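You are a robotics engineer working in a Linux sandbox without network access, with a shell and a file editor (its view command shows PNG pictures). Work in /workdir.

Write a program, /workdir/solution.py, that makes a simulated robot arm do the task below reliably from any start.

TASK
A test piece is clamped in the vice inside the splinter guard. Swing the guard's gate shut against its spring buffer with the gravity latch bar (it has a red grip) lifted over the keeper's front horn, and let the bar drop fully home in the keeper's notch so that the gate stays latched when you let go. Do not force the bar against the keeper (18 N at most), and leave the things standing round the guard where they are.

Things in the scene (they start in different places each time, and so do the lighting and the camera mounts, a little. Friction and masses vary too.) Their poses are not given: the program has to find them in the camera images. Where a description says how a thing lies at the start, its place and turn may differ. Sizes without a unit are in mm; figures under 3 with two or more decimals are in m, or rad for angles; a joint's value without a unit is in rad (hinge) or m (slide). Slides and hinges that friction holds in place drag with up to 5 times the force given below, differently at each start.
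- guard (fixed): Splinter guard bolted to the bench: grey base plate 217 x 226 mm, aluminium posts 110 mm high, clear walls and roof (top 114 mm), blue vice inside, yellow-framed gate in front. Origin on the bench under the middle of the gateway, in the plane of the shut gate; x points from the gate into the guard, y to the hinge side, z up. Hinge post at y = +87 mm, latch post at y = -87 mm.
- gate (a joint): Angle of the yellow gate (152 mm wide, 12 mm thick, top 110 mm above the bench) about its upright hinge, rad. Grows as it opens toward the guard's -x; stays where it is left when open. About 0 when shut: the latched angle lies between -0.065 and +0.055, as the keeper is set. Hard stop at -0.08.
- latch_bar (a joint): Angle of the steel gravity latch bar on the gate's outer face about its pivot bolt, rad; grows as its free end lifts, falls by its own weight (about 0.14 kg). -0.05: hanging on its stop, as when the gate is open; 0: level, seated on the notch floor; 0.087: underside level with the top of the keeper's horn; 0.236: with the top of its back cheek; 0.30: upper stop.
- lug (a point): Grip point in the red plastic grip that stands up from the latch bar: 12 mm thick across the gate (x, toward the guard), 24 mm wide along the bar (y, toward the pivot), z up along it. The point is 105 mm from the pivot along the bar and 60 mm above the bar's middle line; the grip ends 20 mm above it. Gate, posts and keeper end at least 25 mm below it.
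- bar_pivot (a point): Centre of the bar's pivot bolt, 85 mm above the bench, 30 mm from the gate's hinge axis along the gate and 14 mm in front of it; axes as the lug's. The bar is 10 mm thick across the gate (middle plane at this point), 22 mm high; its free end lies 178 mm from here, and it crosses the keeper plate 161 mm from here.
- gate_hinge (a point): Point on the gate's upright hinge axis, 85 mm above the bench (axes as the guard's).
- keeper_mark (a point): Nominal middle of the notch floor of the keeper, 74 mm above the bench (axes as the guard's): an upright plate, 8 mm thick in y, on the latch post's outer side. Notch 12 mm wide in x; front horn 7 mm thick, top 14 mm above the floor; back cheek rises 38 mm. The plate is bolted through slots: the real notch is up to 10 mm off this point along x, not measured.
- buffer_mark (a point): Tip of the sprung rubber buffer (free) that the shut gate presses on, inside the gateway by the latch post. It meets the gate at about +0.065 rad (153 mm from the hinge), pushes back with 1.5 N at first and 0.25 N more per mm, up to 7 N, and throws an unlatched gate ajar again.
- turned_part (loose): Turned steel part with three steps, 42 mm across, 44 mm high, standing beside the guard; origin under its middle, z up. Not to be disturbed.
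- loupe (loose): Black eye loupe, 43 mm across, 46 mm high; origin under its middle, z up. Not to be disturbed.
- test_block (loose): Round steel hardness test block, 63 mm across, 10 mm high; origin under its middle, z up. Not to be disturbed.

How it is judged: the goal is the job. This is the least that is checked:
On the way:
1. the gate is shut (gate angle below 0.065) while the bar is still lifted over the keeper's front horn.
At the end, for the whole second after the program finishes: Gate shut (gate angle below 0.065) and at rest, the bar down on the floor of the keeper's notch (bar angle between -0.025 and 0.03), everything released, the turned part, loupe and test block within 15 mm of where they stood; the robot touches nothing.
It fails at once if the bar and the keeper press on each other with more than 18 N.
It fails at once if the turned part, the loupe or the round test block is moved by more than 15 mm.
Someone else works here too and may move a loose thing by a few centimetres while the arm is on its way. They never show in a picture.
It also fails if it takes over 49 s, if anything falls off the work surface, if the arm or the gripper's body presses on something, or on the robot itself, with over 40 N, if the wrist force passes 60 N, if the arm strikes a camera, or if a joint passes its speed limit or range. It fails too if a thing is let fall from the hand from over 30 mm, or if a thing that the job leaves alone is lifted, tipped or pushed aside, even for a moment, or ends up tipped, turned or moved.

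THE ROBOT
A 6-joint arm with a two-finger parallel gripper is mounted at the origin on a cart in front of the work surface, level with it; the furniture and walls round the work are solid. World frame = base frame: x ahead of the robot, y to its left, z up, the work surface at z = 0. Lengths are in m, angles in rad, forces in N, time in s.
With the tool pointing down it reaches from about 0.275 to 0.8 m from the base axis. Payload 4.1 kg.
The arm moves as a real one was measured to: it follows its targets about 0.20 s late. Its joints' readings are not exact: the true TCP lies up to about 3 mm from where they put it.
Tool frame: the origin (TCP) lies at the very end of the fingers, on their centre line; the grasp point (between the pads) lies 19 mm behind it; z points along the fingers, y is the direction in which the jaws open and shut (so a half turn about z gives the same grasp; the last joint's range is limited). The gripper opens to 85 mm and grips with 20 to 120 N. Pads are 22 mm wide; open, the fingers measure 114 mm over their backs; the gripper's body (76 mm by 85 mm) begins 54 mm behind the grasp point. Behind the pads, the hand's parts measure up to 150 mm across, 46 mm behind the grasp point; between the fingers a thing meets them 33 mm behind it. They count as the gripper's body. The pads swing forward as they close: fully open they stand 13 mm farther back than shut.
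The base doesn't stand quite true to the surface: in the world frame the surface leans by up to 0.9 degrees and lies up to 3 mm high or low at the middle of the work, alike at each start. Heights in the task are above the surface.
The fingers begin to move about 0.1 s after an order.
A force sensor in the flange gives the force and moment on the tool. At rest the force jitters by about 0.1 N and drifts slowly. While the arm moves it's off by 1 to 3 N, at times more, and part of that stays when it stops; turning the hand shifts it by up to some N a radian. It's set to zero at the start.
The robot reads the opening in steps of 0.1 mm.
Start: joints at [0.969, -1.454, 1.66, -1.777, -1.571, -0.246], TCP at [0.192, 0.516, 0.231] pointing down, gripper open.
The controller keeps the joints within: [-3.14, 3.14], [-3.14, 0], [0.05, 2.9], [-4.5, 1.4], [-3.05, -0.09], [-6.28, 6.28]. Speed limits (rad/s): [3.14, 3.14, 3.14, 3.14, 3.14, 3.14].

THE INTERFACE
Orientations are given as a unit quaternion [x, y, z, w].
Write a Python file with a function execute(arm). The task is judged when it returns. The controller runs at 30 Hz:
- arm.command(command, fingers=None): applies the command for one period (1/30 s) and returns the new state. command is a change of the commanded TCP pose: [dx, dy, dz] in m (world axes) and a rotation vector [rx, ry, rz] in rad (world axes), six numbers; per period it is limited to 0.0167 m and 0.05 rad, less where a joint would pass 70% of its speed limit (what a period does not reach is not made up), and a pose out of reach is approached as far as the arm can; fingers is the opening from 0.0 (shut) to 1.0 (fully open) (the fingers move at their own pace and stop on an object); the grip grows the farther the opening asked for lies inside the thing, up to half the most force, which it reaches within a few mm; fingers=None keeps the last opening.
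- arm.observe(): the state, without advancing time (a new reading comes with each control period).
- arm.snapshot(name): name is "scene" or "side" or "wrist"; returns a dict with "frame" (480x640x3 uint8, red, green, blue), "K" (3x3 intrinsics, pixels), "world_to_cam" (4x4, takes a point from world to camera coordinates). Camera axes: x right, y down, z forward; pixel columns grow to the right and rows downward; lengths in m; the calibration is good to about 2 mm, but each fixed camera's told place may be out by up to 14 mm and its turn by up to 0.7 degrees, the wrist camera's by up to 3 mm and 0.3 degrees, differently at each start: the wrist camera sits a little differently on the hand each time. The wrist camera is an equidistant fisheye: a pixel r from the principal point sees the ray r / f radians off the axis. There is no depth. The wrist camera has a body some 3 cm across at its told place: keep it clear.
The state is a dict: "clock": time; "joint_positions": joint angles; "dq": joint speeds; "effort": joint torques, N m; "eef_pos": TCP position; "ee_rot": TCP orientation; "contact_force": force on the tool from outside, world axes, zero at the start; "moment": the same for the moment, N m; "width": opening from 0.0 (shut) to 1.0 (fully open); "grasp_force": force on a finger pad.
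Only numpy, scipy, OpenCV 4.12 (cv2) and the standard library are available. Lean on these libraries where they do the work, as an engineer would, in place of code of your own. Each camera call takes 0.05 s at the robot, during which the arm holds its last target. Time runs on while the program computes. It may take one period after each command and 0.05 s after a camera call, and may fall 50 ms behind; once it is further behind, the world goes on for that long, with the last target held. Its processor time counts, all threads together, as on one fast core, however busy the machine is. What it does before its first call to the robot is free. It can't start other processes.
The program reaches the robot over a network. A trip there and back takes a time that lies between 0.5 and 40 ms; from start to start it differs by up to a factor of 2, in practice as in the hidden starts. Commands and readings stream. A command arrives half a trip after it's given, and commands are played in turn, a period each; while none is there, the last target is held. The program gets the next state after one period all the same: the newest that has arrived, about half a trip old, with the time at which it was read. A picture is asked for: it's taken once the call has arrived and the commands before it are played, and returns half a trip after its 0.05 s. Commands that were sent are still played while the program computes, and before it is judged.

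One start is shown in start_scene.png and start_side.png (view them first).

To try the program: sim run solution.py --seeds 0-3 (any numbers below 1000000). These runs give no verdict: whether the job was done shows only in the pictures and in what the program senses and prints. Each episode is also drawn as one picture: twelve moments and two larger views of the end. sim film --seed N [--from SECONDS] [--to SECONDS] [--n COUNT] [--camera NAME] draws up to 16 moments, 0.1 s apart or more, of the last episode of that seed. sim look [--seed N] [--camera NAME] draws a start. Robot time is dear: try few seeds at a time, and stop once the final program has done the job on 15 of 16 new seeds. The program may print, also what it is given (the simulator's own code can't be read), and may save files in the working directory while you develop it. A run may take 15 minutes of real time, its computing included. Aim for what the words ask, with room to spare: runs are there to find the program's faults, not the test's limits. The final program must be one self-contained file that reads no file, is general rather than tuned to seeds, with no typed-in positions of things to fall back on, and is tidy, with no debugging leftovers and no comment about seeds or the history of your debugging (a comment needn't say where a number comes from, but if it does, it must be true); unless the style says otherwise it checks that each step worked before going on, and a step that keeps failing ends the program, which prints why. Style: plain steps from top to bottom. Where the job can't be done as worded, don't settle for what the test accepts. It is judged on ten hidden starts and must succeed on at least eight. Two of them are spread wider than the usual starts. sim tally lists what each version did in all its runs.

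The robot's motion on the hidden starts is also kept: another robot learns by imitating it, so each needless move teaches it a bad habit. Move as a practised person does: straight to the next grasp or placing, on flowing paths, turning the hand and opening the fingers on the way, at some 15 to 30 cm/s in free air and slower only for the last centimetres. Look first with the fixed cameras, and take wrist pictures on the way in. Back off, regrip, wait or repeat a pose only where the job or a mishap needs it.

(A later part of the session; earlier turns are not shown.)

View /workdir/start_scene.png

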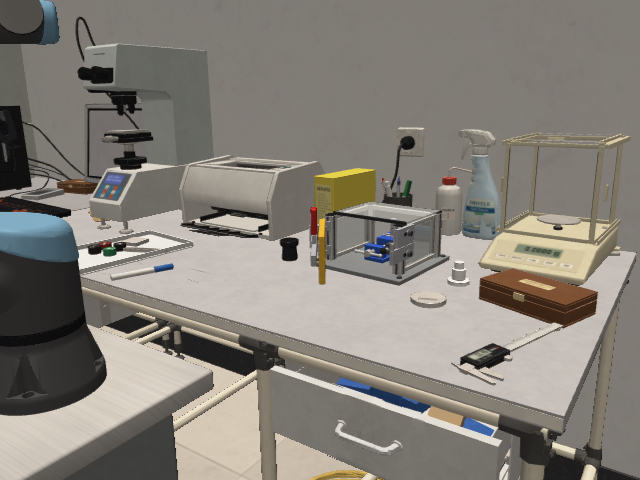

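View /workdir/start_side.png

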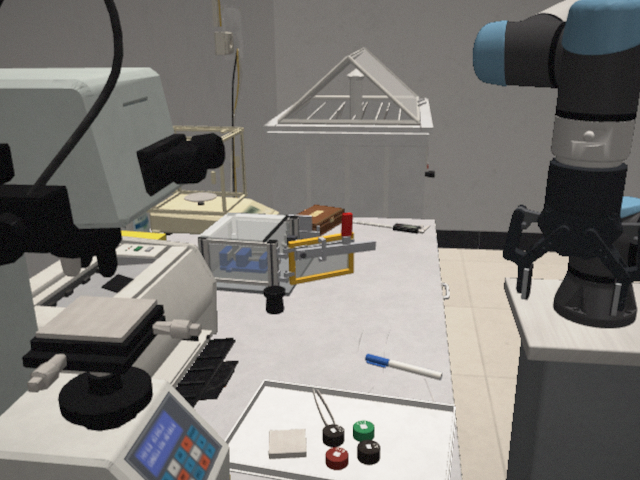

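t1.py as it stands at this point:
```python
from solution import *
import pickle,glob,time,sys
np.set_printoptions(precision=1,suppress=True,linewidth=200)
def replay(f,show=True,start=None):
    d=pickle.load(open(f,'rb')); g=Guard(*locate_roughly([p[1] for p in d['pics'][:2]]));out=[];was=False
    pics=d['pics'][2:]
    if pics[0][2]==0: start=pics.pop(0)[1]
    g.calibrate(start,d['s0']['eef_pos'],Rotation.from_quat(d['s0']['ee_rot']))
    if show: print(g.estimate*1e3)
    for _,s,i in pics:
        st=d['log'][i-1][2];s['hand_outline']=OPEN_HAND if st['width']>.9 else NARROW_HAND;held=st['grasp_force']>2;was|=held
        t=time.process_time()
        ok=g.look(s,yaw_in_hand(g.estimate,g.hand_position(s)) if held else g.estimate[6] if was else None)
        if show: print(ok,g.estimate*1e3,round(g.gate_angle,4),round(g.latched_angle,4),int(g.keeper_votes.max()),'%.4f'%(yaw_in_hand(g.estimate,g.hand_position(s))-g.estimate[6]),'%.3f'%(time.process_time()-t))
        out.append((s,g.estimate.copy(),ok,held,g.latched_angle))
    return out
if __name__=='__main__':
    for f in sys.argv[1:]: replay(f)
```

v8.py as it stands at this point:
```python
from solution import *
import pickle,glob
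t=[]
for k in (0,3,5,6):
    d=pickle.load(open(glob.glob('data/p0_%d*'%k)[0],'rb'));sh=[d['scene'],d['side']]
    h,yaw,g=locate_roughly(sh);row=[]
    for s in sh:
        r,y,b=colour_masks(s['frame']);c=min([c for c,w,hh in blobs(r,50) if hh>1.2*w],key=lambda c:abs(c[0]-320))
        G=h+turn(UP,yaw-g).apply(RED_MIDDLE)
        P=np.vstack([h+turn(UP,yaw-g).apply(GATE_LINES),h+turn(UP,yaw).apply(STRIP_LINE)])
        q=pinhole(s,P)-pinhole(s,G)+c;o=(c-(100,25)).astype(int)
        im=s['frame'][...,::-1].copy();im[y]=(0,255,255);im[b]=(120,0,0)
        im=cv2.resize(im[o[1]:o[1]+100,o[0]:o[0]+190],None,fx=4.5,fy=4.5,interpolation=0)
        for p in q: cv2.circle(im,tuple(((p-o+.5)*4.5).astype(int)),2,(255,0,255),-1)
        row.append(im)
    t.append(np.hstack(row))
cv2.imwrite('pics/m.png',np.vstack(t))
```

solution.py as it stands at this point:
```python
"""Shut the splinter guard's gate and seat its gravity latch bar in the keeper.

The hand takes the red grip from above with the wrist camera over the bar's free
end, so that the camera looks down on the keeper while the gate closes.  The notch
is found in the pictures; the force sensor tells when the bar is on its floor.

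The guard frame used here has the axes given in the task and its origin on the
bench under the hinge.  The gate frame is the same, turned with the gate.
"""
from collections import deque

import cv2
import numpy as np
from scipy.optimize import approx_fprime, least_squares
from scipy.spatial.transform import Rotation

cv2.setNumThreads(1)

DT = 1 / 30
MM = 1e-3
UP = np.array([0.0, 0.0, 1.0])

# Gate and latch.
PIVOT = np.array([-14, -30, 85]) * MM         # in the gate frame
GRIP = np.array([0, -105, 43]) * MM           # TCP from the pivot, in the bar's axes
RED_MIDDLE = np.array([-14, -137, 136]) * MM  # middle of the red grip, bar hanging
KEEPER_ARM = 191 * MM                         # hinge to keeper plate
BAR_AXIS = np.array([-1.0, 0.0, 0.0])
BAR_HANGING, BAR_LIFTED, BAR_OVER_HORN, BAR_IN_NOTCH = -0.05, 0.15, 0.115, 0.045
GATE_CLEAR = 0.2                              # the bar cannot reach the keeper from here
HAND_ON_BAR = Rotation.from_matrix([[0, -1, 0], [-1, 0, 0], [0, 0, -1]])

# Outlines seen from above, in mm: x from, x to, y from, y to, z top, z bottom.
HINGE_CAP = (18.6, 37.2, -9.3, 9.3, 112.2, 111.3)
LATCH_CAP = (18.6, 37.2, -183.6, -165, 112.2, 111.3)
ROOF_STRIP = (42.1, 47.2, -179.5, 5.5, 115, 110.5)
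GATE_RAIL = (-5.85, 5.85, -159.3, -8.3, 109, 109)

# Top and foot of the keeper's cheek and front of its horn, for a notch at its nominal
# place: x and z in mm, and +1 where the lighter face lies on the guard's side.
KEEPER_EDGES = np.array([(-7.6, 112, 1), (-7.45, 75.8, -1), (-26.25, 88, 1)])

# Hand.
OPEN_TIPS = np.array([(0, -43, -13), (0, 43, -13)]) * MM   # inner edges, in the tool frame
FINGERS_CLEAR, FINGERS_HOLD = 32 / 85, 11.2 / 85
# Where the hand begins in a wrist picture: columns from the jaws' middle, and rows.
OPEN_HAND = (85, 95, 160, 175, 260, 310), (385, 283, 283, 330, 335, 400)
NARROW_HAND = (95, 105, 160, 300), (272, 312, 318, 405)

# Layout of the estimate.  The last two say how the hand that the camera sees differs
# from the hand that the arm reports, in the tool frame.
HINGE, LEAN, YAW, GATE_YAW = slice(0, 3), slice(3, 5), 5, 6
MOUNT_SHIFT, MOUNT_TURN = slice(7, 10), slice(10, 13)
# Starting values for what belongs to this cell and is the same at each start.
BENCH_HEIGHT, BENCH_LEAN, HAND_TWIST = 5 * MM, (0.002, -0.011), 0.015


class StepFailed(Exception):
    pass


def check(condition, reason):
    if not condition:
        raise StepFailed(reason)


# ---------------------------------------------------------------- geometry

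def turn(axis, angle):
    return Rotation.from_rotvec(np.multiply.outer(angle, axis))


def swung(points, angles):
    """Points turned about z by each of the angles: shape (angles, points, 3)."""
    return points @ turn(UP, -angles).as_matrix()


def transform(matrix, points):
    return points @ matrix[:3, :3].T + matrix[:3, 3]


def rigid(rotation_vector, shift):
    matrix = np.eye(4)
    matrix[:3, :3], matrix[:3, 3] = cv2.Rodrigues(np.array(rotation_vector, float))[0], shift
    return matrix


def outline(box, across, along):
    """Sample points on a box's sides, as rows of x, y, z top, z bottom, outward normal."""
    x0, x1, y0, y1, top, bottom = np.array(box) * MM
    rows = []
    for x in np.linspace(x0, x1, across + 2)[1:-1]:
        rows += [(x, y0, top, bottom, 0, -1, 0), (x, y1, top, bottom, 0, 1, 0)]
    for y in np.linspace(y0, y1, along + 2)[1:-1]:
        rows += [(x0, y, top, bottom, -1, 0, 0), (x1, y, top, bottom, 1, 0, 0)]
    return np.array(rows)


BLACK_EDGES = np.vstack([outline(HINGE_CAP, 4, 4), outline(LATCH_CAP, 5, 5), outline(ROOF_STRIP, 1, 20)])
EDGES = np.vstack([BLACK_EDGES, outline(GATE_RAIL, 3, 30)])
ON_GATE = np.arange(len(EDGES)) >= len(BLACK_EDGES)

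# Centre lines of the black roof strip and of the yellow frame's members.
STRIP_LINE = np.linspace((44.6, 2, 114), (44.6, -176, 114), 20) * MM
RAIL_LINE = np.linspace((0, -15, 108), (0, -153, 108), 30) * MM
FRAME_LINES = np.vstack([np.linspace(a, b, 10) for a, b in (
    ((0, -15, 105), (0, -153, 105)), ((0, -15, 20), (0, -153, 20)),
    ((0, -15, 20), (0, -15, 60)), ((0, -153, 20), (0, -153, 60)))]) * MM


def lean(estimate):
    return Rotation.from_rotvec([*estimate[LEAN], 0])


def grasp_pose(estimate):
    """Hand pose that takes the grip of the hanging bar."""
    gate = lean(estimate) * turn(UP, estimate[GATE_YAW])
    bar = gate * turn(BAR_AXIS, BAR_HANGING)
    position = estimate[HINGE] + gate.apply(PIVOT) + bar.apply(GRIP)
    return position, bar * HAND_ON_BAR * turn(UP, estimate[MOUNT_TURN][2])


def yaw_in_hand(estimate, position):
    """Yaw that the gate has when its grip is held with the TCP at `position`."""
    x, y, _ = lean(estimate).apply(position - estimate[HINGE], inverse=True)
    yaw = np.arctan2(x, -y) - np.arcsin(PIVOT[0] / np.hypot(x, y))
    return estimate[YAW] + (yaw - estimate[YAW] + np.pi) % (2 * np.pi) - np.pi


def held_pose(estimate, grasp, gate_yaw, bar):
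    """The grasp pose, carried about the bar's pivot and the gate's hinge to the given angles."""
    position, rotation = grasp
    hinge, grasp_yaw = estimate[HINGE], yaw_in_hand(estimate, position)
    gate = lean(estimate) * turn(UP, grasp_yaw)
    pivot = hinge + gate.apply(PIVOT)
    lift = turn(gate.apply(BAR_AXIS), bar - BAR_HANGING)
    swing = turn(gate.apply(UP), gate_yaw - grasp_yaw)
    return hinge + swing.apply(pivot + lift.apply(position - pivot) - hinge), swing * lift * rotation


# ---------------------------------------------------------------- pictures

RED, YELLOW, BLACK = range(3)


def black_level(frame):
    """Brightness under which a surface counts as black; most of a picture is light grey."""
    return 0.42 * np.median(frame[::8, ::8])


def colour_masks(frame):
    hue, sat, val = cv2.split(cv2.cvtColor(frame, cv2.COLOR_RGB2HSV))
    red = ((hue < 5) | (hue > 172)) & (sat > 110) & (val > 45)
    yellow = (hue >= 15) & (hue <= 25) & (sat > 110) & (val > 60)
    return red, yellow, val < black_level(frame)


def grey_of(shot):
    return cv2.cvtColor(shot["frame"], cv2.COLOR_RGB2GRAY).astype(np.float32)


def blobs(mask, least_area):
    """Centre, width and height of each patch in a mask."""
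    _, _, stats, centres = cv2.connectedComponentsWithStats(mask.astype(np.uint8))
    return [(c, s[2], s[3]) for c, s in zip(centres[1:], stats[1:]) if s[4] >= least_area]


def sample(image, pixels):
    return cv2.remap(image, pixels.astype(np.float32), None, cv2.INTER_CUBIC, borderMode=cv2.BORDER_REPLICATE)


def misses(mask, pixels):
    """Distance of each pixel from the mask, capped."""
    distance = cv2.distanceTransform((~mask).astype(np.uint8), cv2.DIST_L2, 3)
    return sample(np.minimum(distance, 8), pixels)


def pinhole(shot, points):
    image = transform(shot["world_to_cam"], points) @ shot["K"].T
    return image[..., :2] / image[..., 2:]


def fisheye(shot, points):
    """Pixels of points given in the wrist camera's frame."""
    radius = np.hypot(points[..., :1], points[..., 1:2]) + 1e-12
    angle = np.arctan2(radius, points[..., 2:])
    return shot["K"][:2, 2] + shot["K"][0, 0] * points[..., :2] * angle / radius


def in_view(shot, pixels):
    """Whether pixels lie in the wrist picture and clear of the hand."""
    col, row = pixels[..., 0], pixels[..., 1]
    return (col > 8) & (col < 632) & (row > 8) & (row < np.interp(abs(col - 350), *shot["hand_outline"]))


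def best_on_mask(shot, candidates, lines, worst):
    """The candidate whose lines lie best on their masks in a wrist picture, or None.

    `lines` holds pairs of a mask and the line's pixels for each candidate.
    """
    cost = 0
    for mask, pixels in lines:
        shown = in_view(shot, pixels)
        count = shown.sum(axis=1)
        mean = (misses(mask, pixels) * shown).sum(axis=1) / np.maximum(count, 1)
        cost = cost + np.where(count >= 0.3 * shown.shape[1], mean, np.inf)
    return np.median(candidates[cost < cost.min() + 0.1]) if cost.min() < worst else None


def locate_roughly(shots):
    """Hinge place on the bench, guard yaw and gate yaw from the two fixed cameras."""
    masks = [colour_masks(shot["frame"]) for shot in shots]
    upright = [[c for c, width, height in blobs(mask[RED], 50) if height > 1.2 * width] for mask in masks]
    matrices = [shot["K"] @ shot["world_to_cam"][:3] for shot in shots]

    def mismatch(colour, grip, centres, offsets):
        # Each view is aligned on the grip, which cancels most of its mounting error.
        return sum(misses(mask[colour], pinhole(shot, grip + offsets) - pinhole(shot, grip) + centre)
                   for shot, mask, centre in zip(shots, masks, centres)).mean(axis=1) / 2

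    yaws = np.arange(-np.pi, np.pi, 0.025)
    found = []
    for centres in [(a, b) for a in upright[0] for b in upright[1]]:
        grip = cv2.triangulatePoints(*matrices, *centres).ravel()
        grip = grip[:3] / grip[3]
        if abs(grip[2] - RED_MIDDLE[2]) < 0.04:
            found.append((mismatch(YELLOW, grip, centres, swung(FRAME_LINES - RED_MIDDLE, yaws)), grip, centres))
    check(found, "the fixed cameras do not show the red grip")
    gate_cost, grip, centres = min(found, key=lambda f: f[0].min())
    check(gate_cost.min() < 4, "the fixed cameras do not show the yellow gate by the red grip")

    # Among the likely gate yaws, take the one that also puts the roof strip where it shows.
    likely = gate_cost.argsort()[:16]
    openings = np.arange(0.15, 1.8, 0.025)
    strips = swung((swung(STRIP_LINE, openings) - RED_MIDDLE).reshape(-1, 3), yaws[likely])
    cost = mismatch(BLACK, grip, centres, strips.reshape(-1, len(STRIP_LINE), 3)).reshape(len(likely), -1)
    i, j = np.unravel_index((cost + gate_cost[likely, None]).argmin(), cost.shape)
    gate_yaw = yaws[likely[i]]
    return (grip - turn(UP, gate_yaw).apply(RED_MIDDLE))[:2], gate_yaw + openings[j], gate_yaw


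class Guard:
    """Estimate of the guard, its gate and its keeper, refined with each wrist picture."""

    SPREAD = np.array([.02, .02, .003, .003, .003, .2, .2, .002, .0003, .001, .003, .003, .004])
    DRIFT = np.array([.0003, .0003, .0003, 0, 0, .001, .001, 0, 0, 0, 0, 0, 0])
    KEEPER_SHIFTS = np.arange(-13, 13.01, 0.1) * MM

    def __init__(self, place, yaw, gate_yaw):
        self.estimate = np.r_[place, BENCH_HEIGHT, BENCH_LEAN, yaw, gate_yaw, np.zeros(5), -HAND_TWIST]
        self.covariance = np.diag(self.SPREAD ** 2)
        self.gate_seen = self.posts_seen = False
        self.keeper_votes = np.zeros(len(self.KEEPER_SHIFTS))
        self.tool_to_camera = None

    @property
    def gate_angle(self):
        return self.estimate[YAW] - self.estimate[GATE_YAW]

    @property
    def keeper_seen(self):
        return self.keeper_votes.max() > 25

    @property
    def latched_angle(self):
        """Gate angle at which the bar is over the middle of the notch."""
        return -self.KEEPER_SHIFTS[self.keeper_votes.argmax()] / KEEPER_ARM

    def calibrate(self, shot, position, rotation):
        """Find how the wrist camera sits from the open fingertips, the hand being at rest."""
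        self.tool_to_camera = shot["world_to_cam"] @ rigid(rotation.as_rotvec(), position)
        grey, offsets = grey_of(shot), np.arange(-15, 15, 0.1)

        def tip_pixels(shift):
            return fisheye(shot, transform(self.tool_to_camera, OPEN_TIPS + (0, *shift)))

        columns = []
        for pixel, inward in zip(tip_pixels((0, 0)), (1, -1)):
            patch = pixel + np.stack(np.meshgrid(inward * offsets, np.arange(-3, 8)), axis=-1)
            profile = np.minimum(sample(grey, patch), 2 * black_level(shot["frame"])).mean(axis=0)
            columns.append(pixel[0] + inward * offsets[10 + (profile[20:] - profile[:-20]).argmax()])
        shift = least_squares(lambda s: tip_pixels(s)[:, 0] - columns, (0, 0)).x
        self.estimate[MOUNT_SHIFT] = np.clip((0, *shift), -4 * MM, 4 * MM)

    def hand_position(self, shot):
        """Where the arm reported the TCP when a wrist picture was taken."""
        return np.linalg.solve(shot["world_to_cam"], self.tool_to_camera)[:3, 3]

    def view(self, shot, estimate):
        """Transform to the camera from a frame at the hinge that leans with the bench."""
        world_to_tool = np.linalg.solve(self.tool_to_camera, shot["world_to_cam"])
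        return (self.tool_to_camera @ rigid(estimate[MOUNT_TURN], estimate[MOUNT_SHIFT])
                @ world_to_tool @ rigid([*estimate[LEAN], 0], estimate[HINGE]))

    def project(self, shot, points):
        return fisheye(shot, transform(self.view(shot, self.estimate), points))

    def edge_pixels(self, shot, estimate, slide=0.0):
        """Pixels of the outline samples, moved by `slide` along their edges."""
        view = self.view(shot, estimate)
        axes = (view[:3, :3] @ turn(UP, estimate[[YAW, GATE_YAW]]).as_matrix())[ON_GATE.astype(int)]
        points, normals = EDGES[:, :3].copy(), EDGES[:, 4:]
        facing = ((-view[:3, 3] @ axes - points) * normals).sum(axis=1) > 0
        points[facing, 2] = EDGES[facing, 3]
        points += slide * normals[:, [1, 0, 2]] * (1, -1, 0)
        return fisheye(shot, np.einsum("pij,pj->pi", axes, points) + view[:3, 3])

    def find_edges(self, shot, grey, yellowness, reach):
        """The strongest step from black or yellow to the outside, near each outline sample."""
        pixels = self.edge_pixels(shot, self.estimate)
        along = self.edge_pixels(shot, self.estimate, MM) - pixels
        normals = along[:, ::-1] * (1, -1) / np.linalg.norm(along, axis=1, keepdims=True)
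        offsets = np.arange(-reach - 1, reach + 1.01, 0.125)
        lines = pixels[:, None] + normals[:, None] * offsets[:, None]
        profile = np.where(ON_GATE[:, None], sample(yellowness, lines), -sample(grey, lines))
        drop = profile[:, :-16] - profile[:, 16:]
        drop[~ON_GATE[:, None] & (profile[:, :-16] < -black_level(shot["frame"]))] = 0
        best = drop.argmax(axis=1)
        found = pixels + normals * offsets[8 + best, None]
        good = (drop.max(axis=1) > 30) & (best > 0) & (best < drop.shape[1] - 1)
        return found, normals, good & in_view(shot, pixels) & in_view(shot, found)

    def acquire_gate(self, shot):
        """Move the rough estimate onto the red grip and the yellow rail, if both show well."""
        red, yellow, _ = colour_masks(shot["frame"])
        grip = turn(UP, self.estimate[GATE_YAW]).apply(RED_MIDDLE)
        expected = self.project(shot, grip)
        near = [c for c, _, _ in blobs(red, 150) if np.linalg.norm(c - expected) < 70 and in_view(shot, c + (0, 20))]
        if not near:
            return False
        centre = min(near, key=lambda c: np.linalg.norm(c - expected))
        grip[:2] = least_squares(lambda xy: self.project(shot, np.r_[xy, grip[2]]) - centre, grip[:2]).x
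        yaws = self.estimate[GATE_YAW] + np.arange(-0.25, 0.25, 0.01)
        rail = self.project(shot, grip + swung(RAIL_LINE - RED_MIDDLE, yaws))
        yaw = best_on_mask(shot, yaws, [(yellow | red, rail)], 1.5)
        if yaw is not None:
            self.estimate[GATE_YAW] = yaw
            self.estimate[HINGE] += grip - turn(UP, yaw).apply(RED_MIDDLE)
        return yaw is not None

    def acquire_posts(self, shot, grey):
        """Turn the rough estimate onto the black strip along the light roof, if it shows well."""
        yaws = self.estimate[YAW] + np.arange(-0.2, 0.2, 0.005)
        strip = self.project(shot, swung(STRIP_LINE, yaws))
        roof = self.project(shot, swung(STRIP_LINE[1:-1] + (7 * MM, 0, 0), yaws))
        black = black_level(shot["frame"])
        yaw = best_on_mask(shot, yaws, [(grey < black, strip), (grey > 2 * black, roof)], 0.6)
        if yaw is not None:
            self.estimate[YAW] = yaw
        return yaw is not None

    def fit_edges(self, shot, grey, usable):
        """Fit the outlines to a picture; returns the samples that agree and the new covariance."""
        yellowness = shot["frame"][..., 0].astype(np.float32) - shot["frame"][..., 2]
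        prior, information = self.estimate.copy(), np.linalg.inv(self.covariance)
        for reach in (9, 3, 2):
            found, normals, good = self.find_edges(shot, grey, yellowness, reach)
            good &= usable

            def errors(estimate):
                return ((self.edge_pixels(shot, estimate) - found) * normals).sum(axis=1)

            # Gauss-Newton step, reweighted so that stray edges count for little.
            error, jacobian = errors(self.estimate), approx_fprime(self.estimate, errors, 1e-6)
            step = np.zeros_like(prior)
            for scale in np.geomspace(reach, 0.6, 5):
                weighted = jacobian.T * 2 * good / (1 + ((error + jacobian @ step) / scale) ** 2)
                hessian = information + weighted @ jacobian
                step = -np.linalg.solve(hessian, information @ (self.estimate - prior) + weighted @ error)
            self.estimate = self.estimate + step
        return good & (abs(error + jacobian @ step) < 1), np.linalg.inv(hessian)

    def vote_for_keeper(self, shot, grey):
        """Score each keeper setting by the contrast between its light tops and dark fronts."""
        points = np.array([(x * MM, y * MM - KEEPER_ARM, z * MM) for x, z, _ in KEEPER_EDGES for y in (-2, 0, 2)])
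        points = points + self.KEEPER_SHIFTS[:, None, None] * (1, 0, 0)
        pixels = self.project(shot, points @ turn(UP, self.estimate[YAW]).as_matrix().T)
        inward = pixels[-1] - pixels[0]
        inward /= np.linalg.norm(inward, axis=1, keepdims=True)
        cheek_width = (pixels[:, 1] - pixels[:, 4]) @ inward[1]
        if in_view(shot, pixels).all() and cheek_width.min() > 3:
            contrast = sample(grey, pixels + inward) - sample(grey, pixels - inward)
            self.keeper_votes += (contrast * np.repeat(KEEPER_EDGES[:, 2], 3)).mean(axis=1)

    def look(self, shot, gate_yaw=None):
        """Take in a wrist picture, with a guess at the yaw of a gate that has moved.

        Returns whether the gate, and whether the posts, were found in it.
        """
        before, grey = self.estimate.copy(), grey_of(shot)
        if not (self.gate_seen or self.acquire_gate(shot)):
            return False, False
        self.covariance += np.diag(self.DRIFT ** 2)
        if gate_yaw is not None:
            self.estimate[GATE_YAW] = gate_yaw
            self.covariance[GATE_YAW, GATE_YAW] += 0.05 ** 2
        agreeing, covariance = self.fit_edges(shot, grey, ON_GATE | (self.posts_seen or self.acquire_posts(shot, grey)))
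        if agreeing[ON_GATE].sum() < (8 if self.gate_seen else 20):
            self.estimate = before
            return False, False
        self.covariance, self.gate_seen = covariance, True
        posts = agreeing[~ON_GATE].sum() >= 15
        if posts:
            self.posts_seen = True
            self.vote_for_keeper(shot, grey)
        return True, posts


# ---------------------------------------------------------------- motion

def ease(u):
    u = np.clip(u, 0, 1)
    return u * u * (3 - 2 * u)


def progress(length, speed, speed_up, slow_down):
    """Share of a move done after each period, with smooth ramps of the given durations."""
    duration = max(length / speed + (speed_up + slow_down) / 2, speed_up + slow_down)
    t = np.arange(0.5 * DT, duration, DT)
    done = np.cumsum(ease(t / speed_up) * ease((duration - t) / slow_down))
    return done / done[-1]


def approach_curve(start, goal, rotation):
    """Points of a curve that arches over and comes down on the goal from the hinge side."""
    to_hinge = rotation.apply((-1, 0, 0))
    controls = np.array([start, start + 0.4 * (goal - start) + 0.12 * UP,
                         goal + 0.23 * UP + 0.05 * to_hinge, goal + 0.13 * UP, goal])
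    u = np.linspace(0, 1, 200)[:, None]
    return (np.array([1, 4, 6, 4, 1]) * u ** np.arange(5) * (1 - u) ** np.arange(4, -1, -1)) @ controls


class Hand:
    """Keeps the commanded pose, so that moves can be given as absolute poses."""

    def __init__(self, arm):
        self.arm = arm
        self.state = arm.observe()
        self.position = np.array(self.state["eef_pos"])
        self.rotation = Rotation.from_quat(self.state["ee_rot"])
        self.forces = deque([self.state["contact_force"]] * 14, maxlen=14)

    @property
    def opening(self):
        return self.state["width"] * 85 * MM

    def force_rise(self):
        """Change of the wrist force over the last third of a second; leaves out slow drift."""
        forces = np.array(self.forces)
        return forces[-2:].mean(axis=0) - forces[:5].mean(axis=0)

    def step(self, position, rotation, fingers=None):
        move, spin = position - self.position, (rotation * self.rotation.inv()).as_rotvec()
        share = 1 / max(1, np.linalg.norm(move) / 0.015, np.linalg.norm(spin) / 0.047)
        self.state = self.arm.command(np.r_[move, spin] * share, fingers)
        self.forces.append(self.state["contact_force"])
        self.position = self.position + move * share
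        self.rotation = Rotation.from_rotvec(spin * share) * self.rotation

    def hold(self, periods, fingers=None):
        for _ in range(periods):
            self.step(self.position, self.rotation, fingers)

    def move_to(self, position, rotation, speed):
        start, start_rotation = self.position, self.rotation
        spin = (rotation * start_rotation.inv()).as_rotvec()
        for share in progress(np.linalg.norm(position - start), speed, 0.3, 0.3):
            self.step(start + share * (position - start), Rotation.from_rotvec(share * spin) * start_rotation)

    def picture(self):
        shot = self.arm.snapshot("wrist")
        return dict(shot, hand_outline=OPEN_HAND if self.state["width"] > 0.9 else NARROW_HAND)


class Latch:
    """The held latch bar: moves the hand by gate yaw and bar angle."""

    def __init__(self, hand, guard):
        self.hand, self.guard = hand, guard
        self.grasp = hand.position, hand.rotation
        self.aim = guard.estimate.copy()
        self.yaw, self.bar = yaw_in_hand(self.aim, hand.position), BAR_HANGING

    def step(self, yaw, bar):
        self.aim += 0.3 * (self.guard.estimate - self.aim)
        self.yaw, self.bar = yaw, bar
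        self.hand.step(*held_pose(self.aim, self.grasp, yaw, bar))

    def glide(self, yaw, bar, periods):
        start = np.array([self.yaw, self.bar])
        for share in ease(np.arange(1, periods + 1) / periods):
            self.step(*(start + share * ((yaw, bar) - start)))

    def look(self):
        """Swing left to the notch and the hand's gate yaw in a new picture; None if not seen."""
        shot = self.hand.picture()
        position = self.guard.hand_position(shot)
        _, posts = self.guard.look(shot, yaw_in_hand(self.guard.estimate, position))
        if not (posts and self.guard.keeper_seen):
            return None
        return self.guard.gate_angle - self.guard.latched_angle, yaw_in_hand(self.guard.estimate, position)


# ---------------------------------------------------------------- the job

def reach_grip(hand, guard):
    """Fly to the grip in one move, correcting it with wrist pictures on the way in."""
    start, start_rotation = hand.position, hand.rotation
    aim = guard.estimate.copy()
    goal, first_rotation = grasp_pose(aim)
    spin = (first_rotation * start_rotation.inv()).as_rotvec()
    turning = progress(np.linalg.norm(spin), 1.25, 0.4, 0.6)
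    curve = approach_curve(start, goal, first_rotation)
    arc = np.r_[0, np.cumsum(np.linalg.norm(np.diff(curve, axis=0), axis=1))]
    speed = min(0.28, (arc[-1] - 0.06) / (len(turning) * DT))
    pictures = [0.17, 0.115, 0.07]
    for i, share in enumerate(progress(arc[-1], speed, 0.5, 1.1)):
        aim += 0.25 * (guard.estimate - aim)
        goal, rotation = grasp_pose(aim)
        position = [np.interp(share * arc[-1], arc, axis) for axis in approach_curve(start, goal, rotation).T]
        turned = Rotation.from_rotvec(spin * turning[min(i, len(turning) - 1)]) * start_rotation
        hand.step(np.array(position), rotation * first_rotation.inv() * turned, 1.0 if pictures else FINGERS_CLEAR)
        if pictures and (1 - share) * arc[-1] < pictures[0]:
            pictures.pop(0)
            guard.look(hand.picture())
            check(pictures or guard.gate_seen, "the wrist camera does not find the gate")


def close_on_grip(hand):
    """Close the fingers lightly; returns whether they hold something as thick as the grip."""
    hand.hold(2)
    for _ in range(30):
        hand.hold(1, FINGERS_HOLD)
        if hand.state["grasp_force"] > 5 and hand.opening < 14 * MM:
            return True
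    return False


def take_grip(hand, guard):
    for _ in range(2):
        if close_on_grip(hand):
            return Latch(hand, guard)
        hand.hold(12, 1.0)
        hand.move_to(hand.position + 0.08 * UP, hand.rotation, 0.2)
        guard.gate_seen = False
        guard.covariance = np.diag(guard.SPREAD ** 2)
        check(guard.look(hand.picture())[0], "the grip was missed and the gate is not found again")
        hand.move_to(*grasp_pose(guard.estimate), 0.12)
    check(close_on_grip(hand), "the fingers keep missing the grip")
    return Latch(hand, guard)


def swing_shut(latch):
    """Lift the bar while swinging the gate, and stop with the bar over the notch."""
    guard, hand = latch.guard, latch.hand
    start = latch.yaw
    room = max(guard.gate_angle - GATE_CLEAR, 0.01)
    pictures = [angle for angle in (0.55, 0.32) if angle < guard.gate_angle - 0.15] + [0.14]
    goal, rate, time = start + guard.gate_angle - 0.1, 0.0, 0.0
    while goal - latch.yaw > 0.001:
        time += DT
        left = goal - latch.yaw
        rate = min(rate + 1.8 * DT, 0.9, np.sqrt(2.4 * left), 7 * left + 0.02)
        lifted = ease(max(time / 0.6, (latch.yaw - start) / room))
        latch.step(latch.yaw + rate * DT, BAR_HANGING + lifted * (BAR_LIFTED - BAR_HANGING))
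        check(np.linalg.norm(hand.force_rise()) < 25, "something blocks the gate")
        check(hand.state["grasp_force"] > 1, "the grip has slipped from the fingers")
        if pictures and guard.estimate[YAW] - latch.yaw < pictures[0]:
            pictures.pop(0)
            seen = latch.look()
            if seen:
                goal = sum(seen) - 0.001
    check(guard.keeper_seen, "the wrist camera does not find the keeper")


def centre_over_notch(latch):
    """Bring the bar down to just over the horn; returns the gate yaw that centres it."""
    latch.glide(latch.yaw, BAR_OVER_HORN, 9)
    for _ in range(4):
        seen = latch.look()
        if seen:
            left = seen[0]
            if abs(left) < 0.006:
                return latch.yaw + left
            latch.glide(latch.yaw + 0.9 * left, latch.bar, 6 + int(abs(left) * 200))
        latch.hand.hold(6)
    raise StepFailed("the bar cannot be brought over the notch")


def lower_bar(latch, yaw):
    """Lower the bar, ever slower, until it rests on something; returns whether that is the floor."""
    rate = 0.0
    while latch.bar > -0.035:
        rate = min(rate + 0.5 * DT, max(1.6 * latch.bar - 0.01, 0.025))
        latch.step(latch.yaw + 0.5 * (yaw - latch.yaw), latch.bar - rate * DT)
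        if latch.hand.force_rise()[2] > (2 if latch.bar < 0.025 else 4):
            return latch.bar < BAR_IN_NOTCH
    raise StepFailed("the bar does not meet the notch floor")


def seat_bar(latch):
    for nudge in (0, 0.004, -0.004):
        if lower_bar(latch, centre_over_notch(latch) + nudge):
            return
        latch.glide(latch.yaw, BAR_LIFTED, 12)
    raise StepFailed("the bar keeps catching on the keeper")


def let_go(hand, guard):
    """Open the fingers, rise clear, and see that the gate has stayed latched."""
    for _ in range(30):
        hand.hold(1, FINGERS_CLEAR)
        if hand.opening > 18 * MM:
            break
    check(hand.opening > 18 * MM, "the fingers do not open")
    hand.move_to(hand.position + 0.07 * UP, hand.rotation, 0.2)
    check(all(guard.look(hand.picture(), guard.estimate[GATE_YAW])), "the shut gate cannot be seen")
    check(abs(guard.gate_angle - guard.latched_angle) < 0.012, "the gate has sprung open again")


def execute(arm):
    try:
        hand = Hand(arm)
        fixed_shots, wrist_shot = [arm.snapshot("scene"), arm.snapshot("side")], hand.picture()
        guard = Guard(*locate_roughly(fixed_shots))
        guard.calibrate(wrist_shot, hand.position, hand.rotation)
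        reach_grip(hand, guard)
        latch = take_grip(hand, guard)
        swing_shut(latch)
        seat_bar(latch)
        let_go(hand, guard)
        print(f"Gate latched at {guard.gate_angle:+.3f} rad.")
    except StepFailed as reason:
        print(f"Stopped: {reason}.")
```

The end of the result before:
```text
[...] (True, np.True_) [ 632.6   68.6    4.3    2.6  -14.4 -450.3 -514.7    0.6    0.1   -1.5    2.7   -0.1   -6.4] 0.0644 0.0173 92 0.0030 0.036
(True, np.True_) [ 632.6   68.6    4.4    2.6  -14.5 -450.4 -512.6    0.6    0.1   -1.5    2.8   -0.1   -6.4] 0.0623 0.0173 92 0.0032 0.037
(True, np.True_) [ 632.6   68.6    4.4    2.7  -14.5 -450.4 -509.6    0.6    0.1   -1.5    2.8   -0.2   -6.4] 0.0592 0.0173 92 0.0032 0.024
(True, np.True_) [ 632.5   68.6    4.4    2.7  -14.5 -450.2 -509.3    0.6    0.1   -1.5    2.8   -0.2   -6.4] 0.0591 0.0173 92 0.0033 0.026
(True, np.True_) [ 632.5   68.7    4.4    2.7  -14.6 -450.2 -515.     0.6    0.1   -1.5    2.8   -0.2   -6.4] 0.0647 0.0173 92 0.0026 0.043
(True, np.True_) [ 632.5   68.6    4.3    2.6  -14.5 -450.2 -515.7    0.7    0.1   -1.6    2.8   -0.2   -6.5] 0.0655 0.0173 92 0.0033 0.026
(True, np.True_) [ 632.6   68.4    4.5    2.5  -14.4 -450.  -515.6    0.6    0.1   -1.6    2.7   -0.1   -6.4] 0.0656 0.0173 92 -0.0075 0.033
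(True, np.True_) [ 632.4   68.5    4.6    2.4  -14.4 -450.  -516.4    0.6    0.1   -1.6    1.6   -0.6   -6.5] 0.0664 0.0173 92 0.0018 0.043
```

```bash
cd /workdir; sed -i 's/np.zeros(5), -HAND_TWIST/np.zeros(5), HAND_TWIST/' solution.py; python3 - <<'E' | cut -c1-190 | awk 'NR<10||(NR>27&&NR<41)||NR>65'
from t1 import *
for f,k in (('data/r_533773.pkl',3),('data/r_546981.pkl',7)):
    replay(f,True,pickle.load(open(glob.glob('data/p0_%d*'%k)[0],'rb'))['wrist'])
E
mkdir -p data/old; mv data/r_* data/old; cat solution.py logwrap.py > dev.py; sim run dev.py --seeds 0,7
```

```text
[  663.9    11.5     5.      2.    -11.   -416.6 -1066.6     0.      2.1    -0.8     0.      0.     15. ]
(True, np.True_) [  657.3    14.3     6.      1.1   -10.4  -386.6 -1049.2    -0.      2.1    -0.9     0.7     0.7    15. ] 0.6626 -0.0377 68 -0.7324 0.100
(True, np.True_) [  657.     15.1     6.2     1.2    -9.8  -385.2 -1046.7    -0.7     2.1    -0.9     1.1     1.4    17.5] 0.6615 -0.0372 140 -0.3957 0.057
(True, np.True_) [  657.4    15.1     5.8     1.    -10.2  -385.3 -1046.1    -0.7     2.1    -0.9     1.8     1.4    18.1] 0.6608 -0.0372 219 -0.1207 0.054
(False, False) [  657.4    15.1     5.8     1.    -10.2  -385.3 -1046.1    -0.7     2.1    -0.9     1.8     1.4    18.1] 0.6608 -0.0372 219 -0.0251 0.044
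(False, False) [  657.4    15.1     5.8     1.    -10.2  -385.3 -1046.1    -0.7     2.1    -0.9     1.8     1.4    18.1] 0.6608 -0.0372 219 -0.0249 0.043
(True, np.True_) [ 657.2   15.1    5.5    0.9  -10.5 -385.8 -862.8   -1.     2.1   -0.9    2.1    1.4   18.1] 0.477 -0.0372 301 0.0013 0.046
(True, np.True_) [ 657.4   15.1    5.3    0.9  -10.6 -385.9 -652.8   -0.9    2.1   -0.9    2.3    1.4   18.1] 0.2668 -0.0372 392 0.0007 0.045
(True, np.True_) [ 657.4   15.     5.4    1.   -10.4 -386.  -383.1   -0.9    2.1   -0.9    2.1    1.4   17.8] -0.0029 -0.0372 392 0.0004 0.043
(True, np.True_) [ 656.7   14.8    6.     2.1   -8.1 -382.9 -340.6   -1.     2.1   -1.2    0.3    0.8   17.5] -0.0424 -0.0372 392 0.0019 0.045
(True, np.True_) [ 656.6   14.8    6.1    2.3   -7.9 -383.2 -350.3   -1.     2.1   -1.2    0.3    0.7   17.5] -0.0329 -0.0372 392 0.0172 0.044
(True, np.True_) [ 656.6   15.1    6.1    2.    -7.5 -382.6 -350.2   -0.9    2.1   -1.2    0.2   -0.3   17.9] -0.0324 -0.0372 392 0.0214 0.047
[  635.7    70.8     5.      2.    -11.   -416.6 -1391.6     0.      0.4    -1.1     0.      0.     15. ]
(False, False) [  635.7    70.8     5.      2.    -11.   -416.6 -1391.6     0.      0.4    -1.1     0.      0.     15. ] 0.975 0.0681 0 -0.5422 0.011
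(False, False) [  635.7    70.8     5.      2.    -11.   -416.6 -1391.6     0.      0.4    -1.1     0.      0.     15. ] 0.975 0.0681 0 -0.3025 0.079
(True, np.False_) [  629.9    69.3     4.8     2.    -11.   -416.6 -1375.4     0.      0.4    -1.1    -0.      0.     15. ] 0.9588 0.0681 0 -0.0958 0.077
(True, np.False_) [  630.1    69.3     4.7     2.    -11.   -416.6 -1383.6     0.      0.4    -1.1     0.      0.8    15.2] 0.967 0.0681 0 0.0004 0.058
(True, np.False_) [  630.2    69.3     4.3     2.1   -11.1  -416.6 -1248.5    -0.1     0.4    -1.      0.      0.9    15.2] 0.8319 0.0681 0 0.0007 0.059
(True, np.False_) [  630.2    69.3     4.1     2.1   -11.1  -416.6 -1023.9    -0.1     0.4    -1.      0.      1.     15.2] 0.6073 0.0681 0 0.0008 0.057
(True, np.True_) [ 630.5   69.3    4.2    2.1  -11.2 -431.3 -821.7    0.2    0.4   -1.     0.     0.9   15.5] 0.3904 0.0178 97 0.0002 0.061
(True, np.True_) [ 630.2   69.3    4.3    2.1  -11.4 -430.5 -561.2   -0.1    0.4   -1.1    0.1    0.7   15.9] 0.1307 0.0178 97 -0.0001 0.048
(True, np.True_) [ 630.2   69.3    4.3    2.2  -11.5 -430.2 -557.7   -0.2    0.4   -1.1    0.2    0.7   15.8] 0.1275 0.0178 97 -0.0001 0.044
(True, np.True_) [ 629.8   69.4    4.8    3.   -13.4 -428.2 -493.7   -0.2    0.4   -1.1    1.4   -0.4   15.6] 0.0655 0.0178 97 0.0006 0.049
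(True, np.True_) [ 629.9   69.2    5.     2.9  -13.3 -427.9 -493.6   -0.3    0.4   -1.1    1.3   -0.3   15.6] 0.0657 0.0178 97 -0.0102 0.044
(True, np.True_) [ 629.7   69.4    5.1    2.8  -13.4 -427.9 -494.4   -0.3    0.4   -1.2    0.2   -0.8   15.6] 0.0665 0.0178 97 -0.0012 0.048
seed 0: ran (11.22 s)
  peaks (forces smoothed over 0.04 s; joint_speed as a share of its limit): {'wrist_N': 14.46, 'joint_speed': 0.6}
  printed:
    1 1 [  657.1    14.8     6.7     1.8   -10.9  -386.3 -1047.1    -0.      2.1    -1.      0.3     0.     15. ] gate 0.6608 latched -0.0377 votes 66 
    1 1 [  657.3    15.3     6.9     1.8   -10.   -386.1 -1046.     -0.2     2.1    -1.      0.4     1.     16.4] gate 0.6599 latched -0.0377 votes 137 
    1 1 [  657.8    15.3     6.4     1.4   -10.   -386.6 -1045.9    -0.1     2.1    -1.      0.6     1.5    17. ] gate 0.6594 latched -0.0377 votes 210 
    1 1 [ 657.1   14.9    6.2    1.4   -9.8 -387.2 -842.5   -1.     2.1   -1.     0.8    1.7   16.9] gate 0.4553 latched -0.0377 votes 290 hand-gate 0.0014
    1 1 [ 657.4   15.     6.1    1.7   -9.9 -386.7 -647.    -0.7    2.1   -1.     0.9    1.5   17. ] gate 0.2603 latched -0.0377 votes 376 hand-gate 0.0004
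    1 1 [ 657.4   15.1    6.     1.9   -9.8 -386.1 -354.4   -0.7    2.1   -1.     1.     1.3   17.1] gate -0.0317 latched -0.0377 votes 376 hand-gate 0.0006
    1 1 [ 657.4   15.1    6.     2.    -9.6 -385.9 -348.4   -0.7    2.1   -1.     0.8    1.3   17.1] gate -0.0375 latched -0.0377 votes 376 hand-gate 0.0007
    lowered True bar -0.0017 t 9.01
    1 1 [ 657.2   15.2    6.2    2.    -9.4 -385.2 -353.    -0.8    2.1   -0.9    0.5    1.1   17.2] gate -0.0322 latched -0.0377 votes 376 hand-gate 0.0159
    Gate latched at -0.032 rad.
    data/r_533773.pkl max cpu [0.048  0.059  0.064  0.1814]
seed 7: ran (10.63 s)
  peaks (forces smoothed over 0.04 s; joint_speed as a share of its limit): {'wrist_N': 18.84, 'joint_speed': 0.59}
  printed:
    1 1 [  629.4    69.5     5.3     1.6   -10.4  -434.2 -1376.5    -0.      0.4    -1.2     0.4     0.6    14.9] gate 0.9423 latched 0.0147 votes 68 
    1 1 [  629.6    69.7     5.8     1.7    -9.8  -435.2 -1375.8     0.1     0.4    -1.2    -0.      1.3    15.1] gate 0.9405 latched 0.0152 votes 140 
    1 1 [  629.8    69.5     5.7     1.7   -10.   -435.1 -1374.8     0.2     0.4    -1.2    -0.3     1.1    15.4] gate 0.9396 latched 0.0152 votes 221 
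    1 1 [  629.7    69.6     5.5     2.    -10.4  -434.3 -1144.1    -0.1     0.4    -1.3     0.      1.2    15.8] gate 0.7098 latched 0.0152 votes 313 hand-gate 0.0026
    1 1 [ 630.2   69.7    5.4    2.7  -10.5 -432.7 -904.3    0.3    0.4   -1.3    0.1    1.    15.9] gate 0.4716 latched 0.0152 votes 410 hand-gate 0.0020
    1 1 [ 630.2   69.7    5.1    3.1  -10.5 -431.6 -677.1    0.4    0.4   -1.3    0.1    0.7   16. ] gate 0.2455 latched 0.0152 votes 496 hand-gate 0.0016
    1 1 [ 630.4   69.8    5.     3.3  -10.5 -430.5 -448.8    0.5    0.4   -1.2    0.1    0.5   16.3] gate 0.0183 latched 0.0152 votes 496 hand-gate 0.0015
    lowered True bar -0.0017 t 8.47
    1 1 [ 630.2   70.     5.2    3.1  -10.4 -429.9 -451.4    0.3    0.4   -1.1   -0.3    0.3   16.5] gate 0.0214 latched 0.0152 votes 496 hand-gate 0.0169
    Gate latched at +0.021 rad.
    data/r_546981.pkl max cpu [0.048 0.052 0.064 0.092]
seed 0 drawn, picture: /workdir/pics/film_14_0.png
seed 7 drawn, picture: /workdir/pics/film_14_7.png
2 run
```

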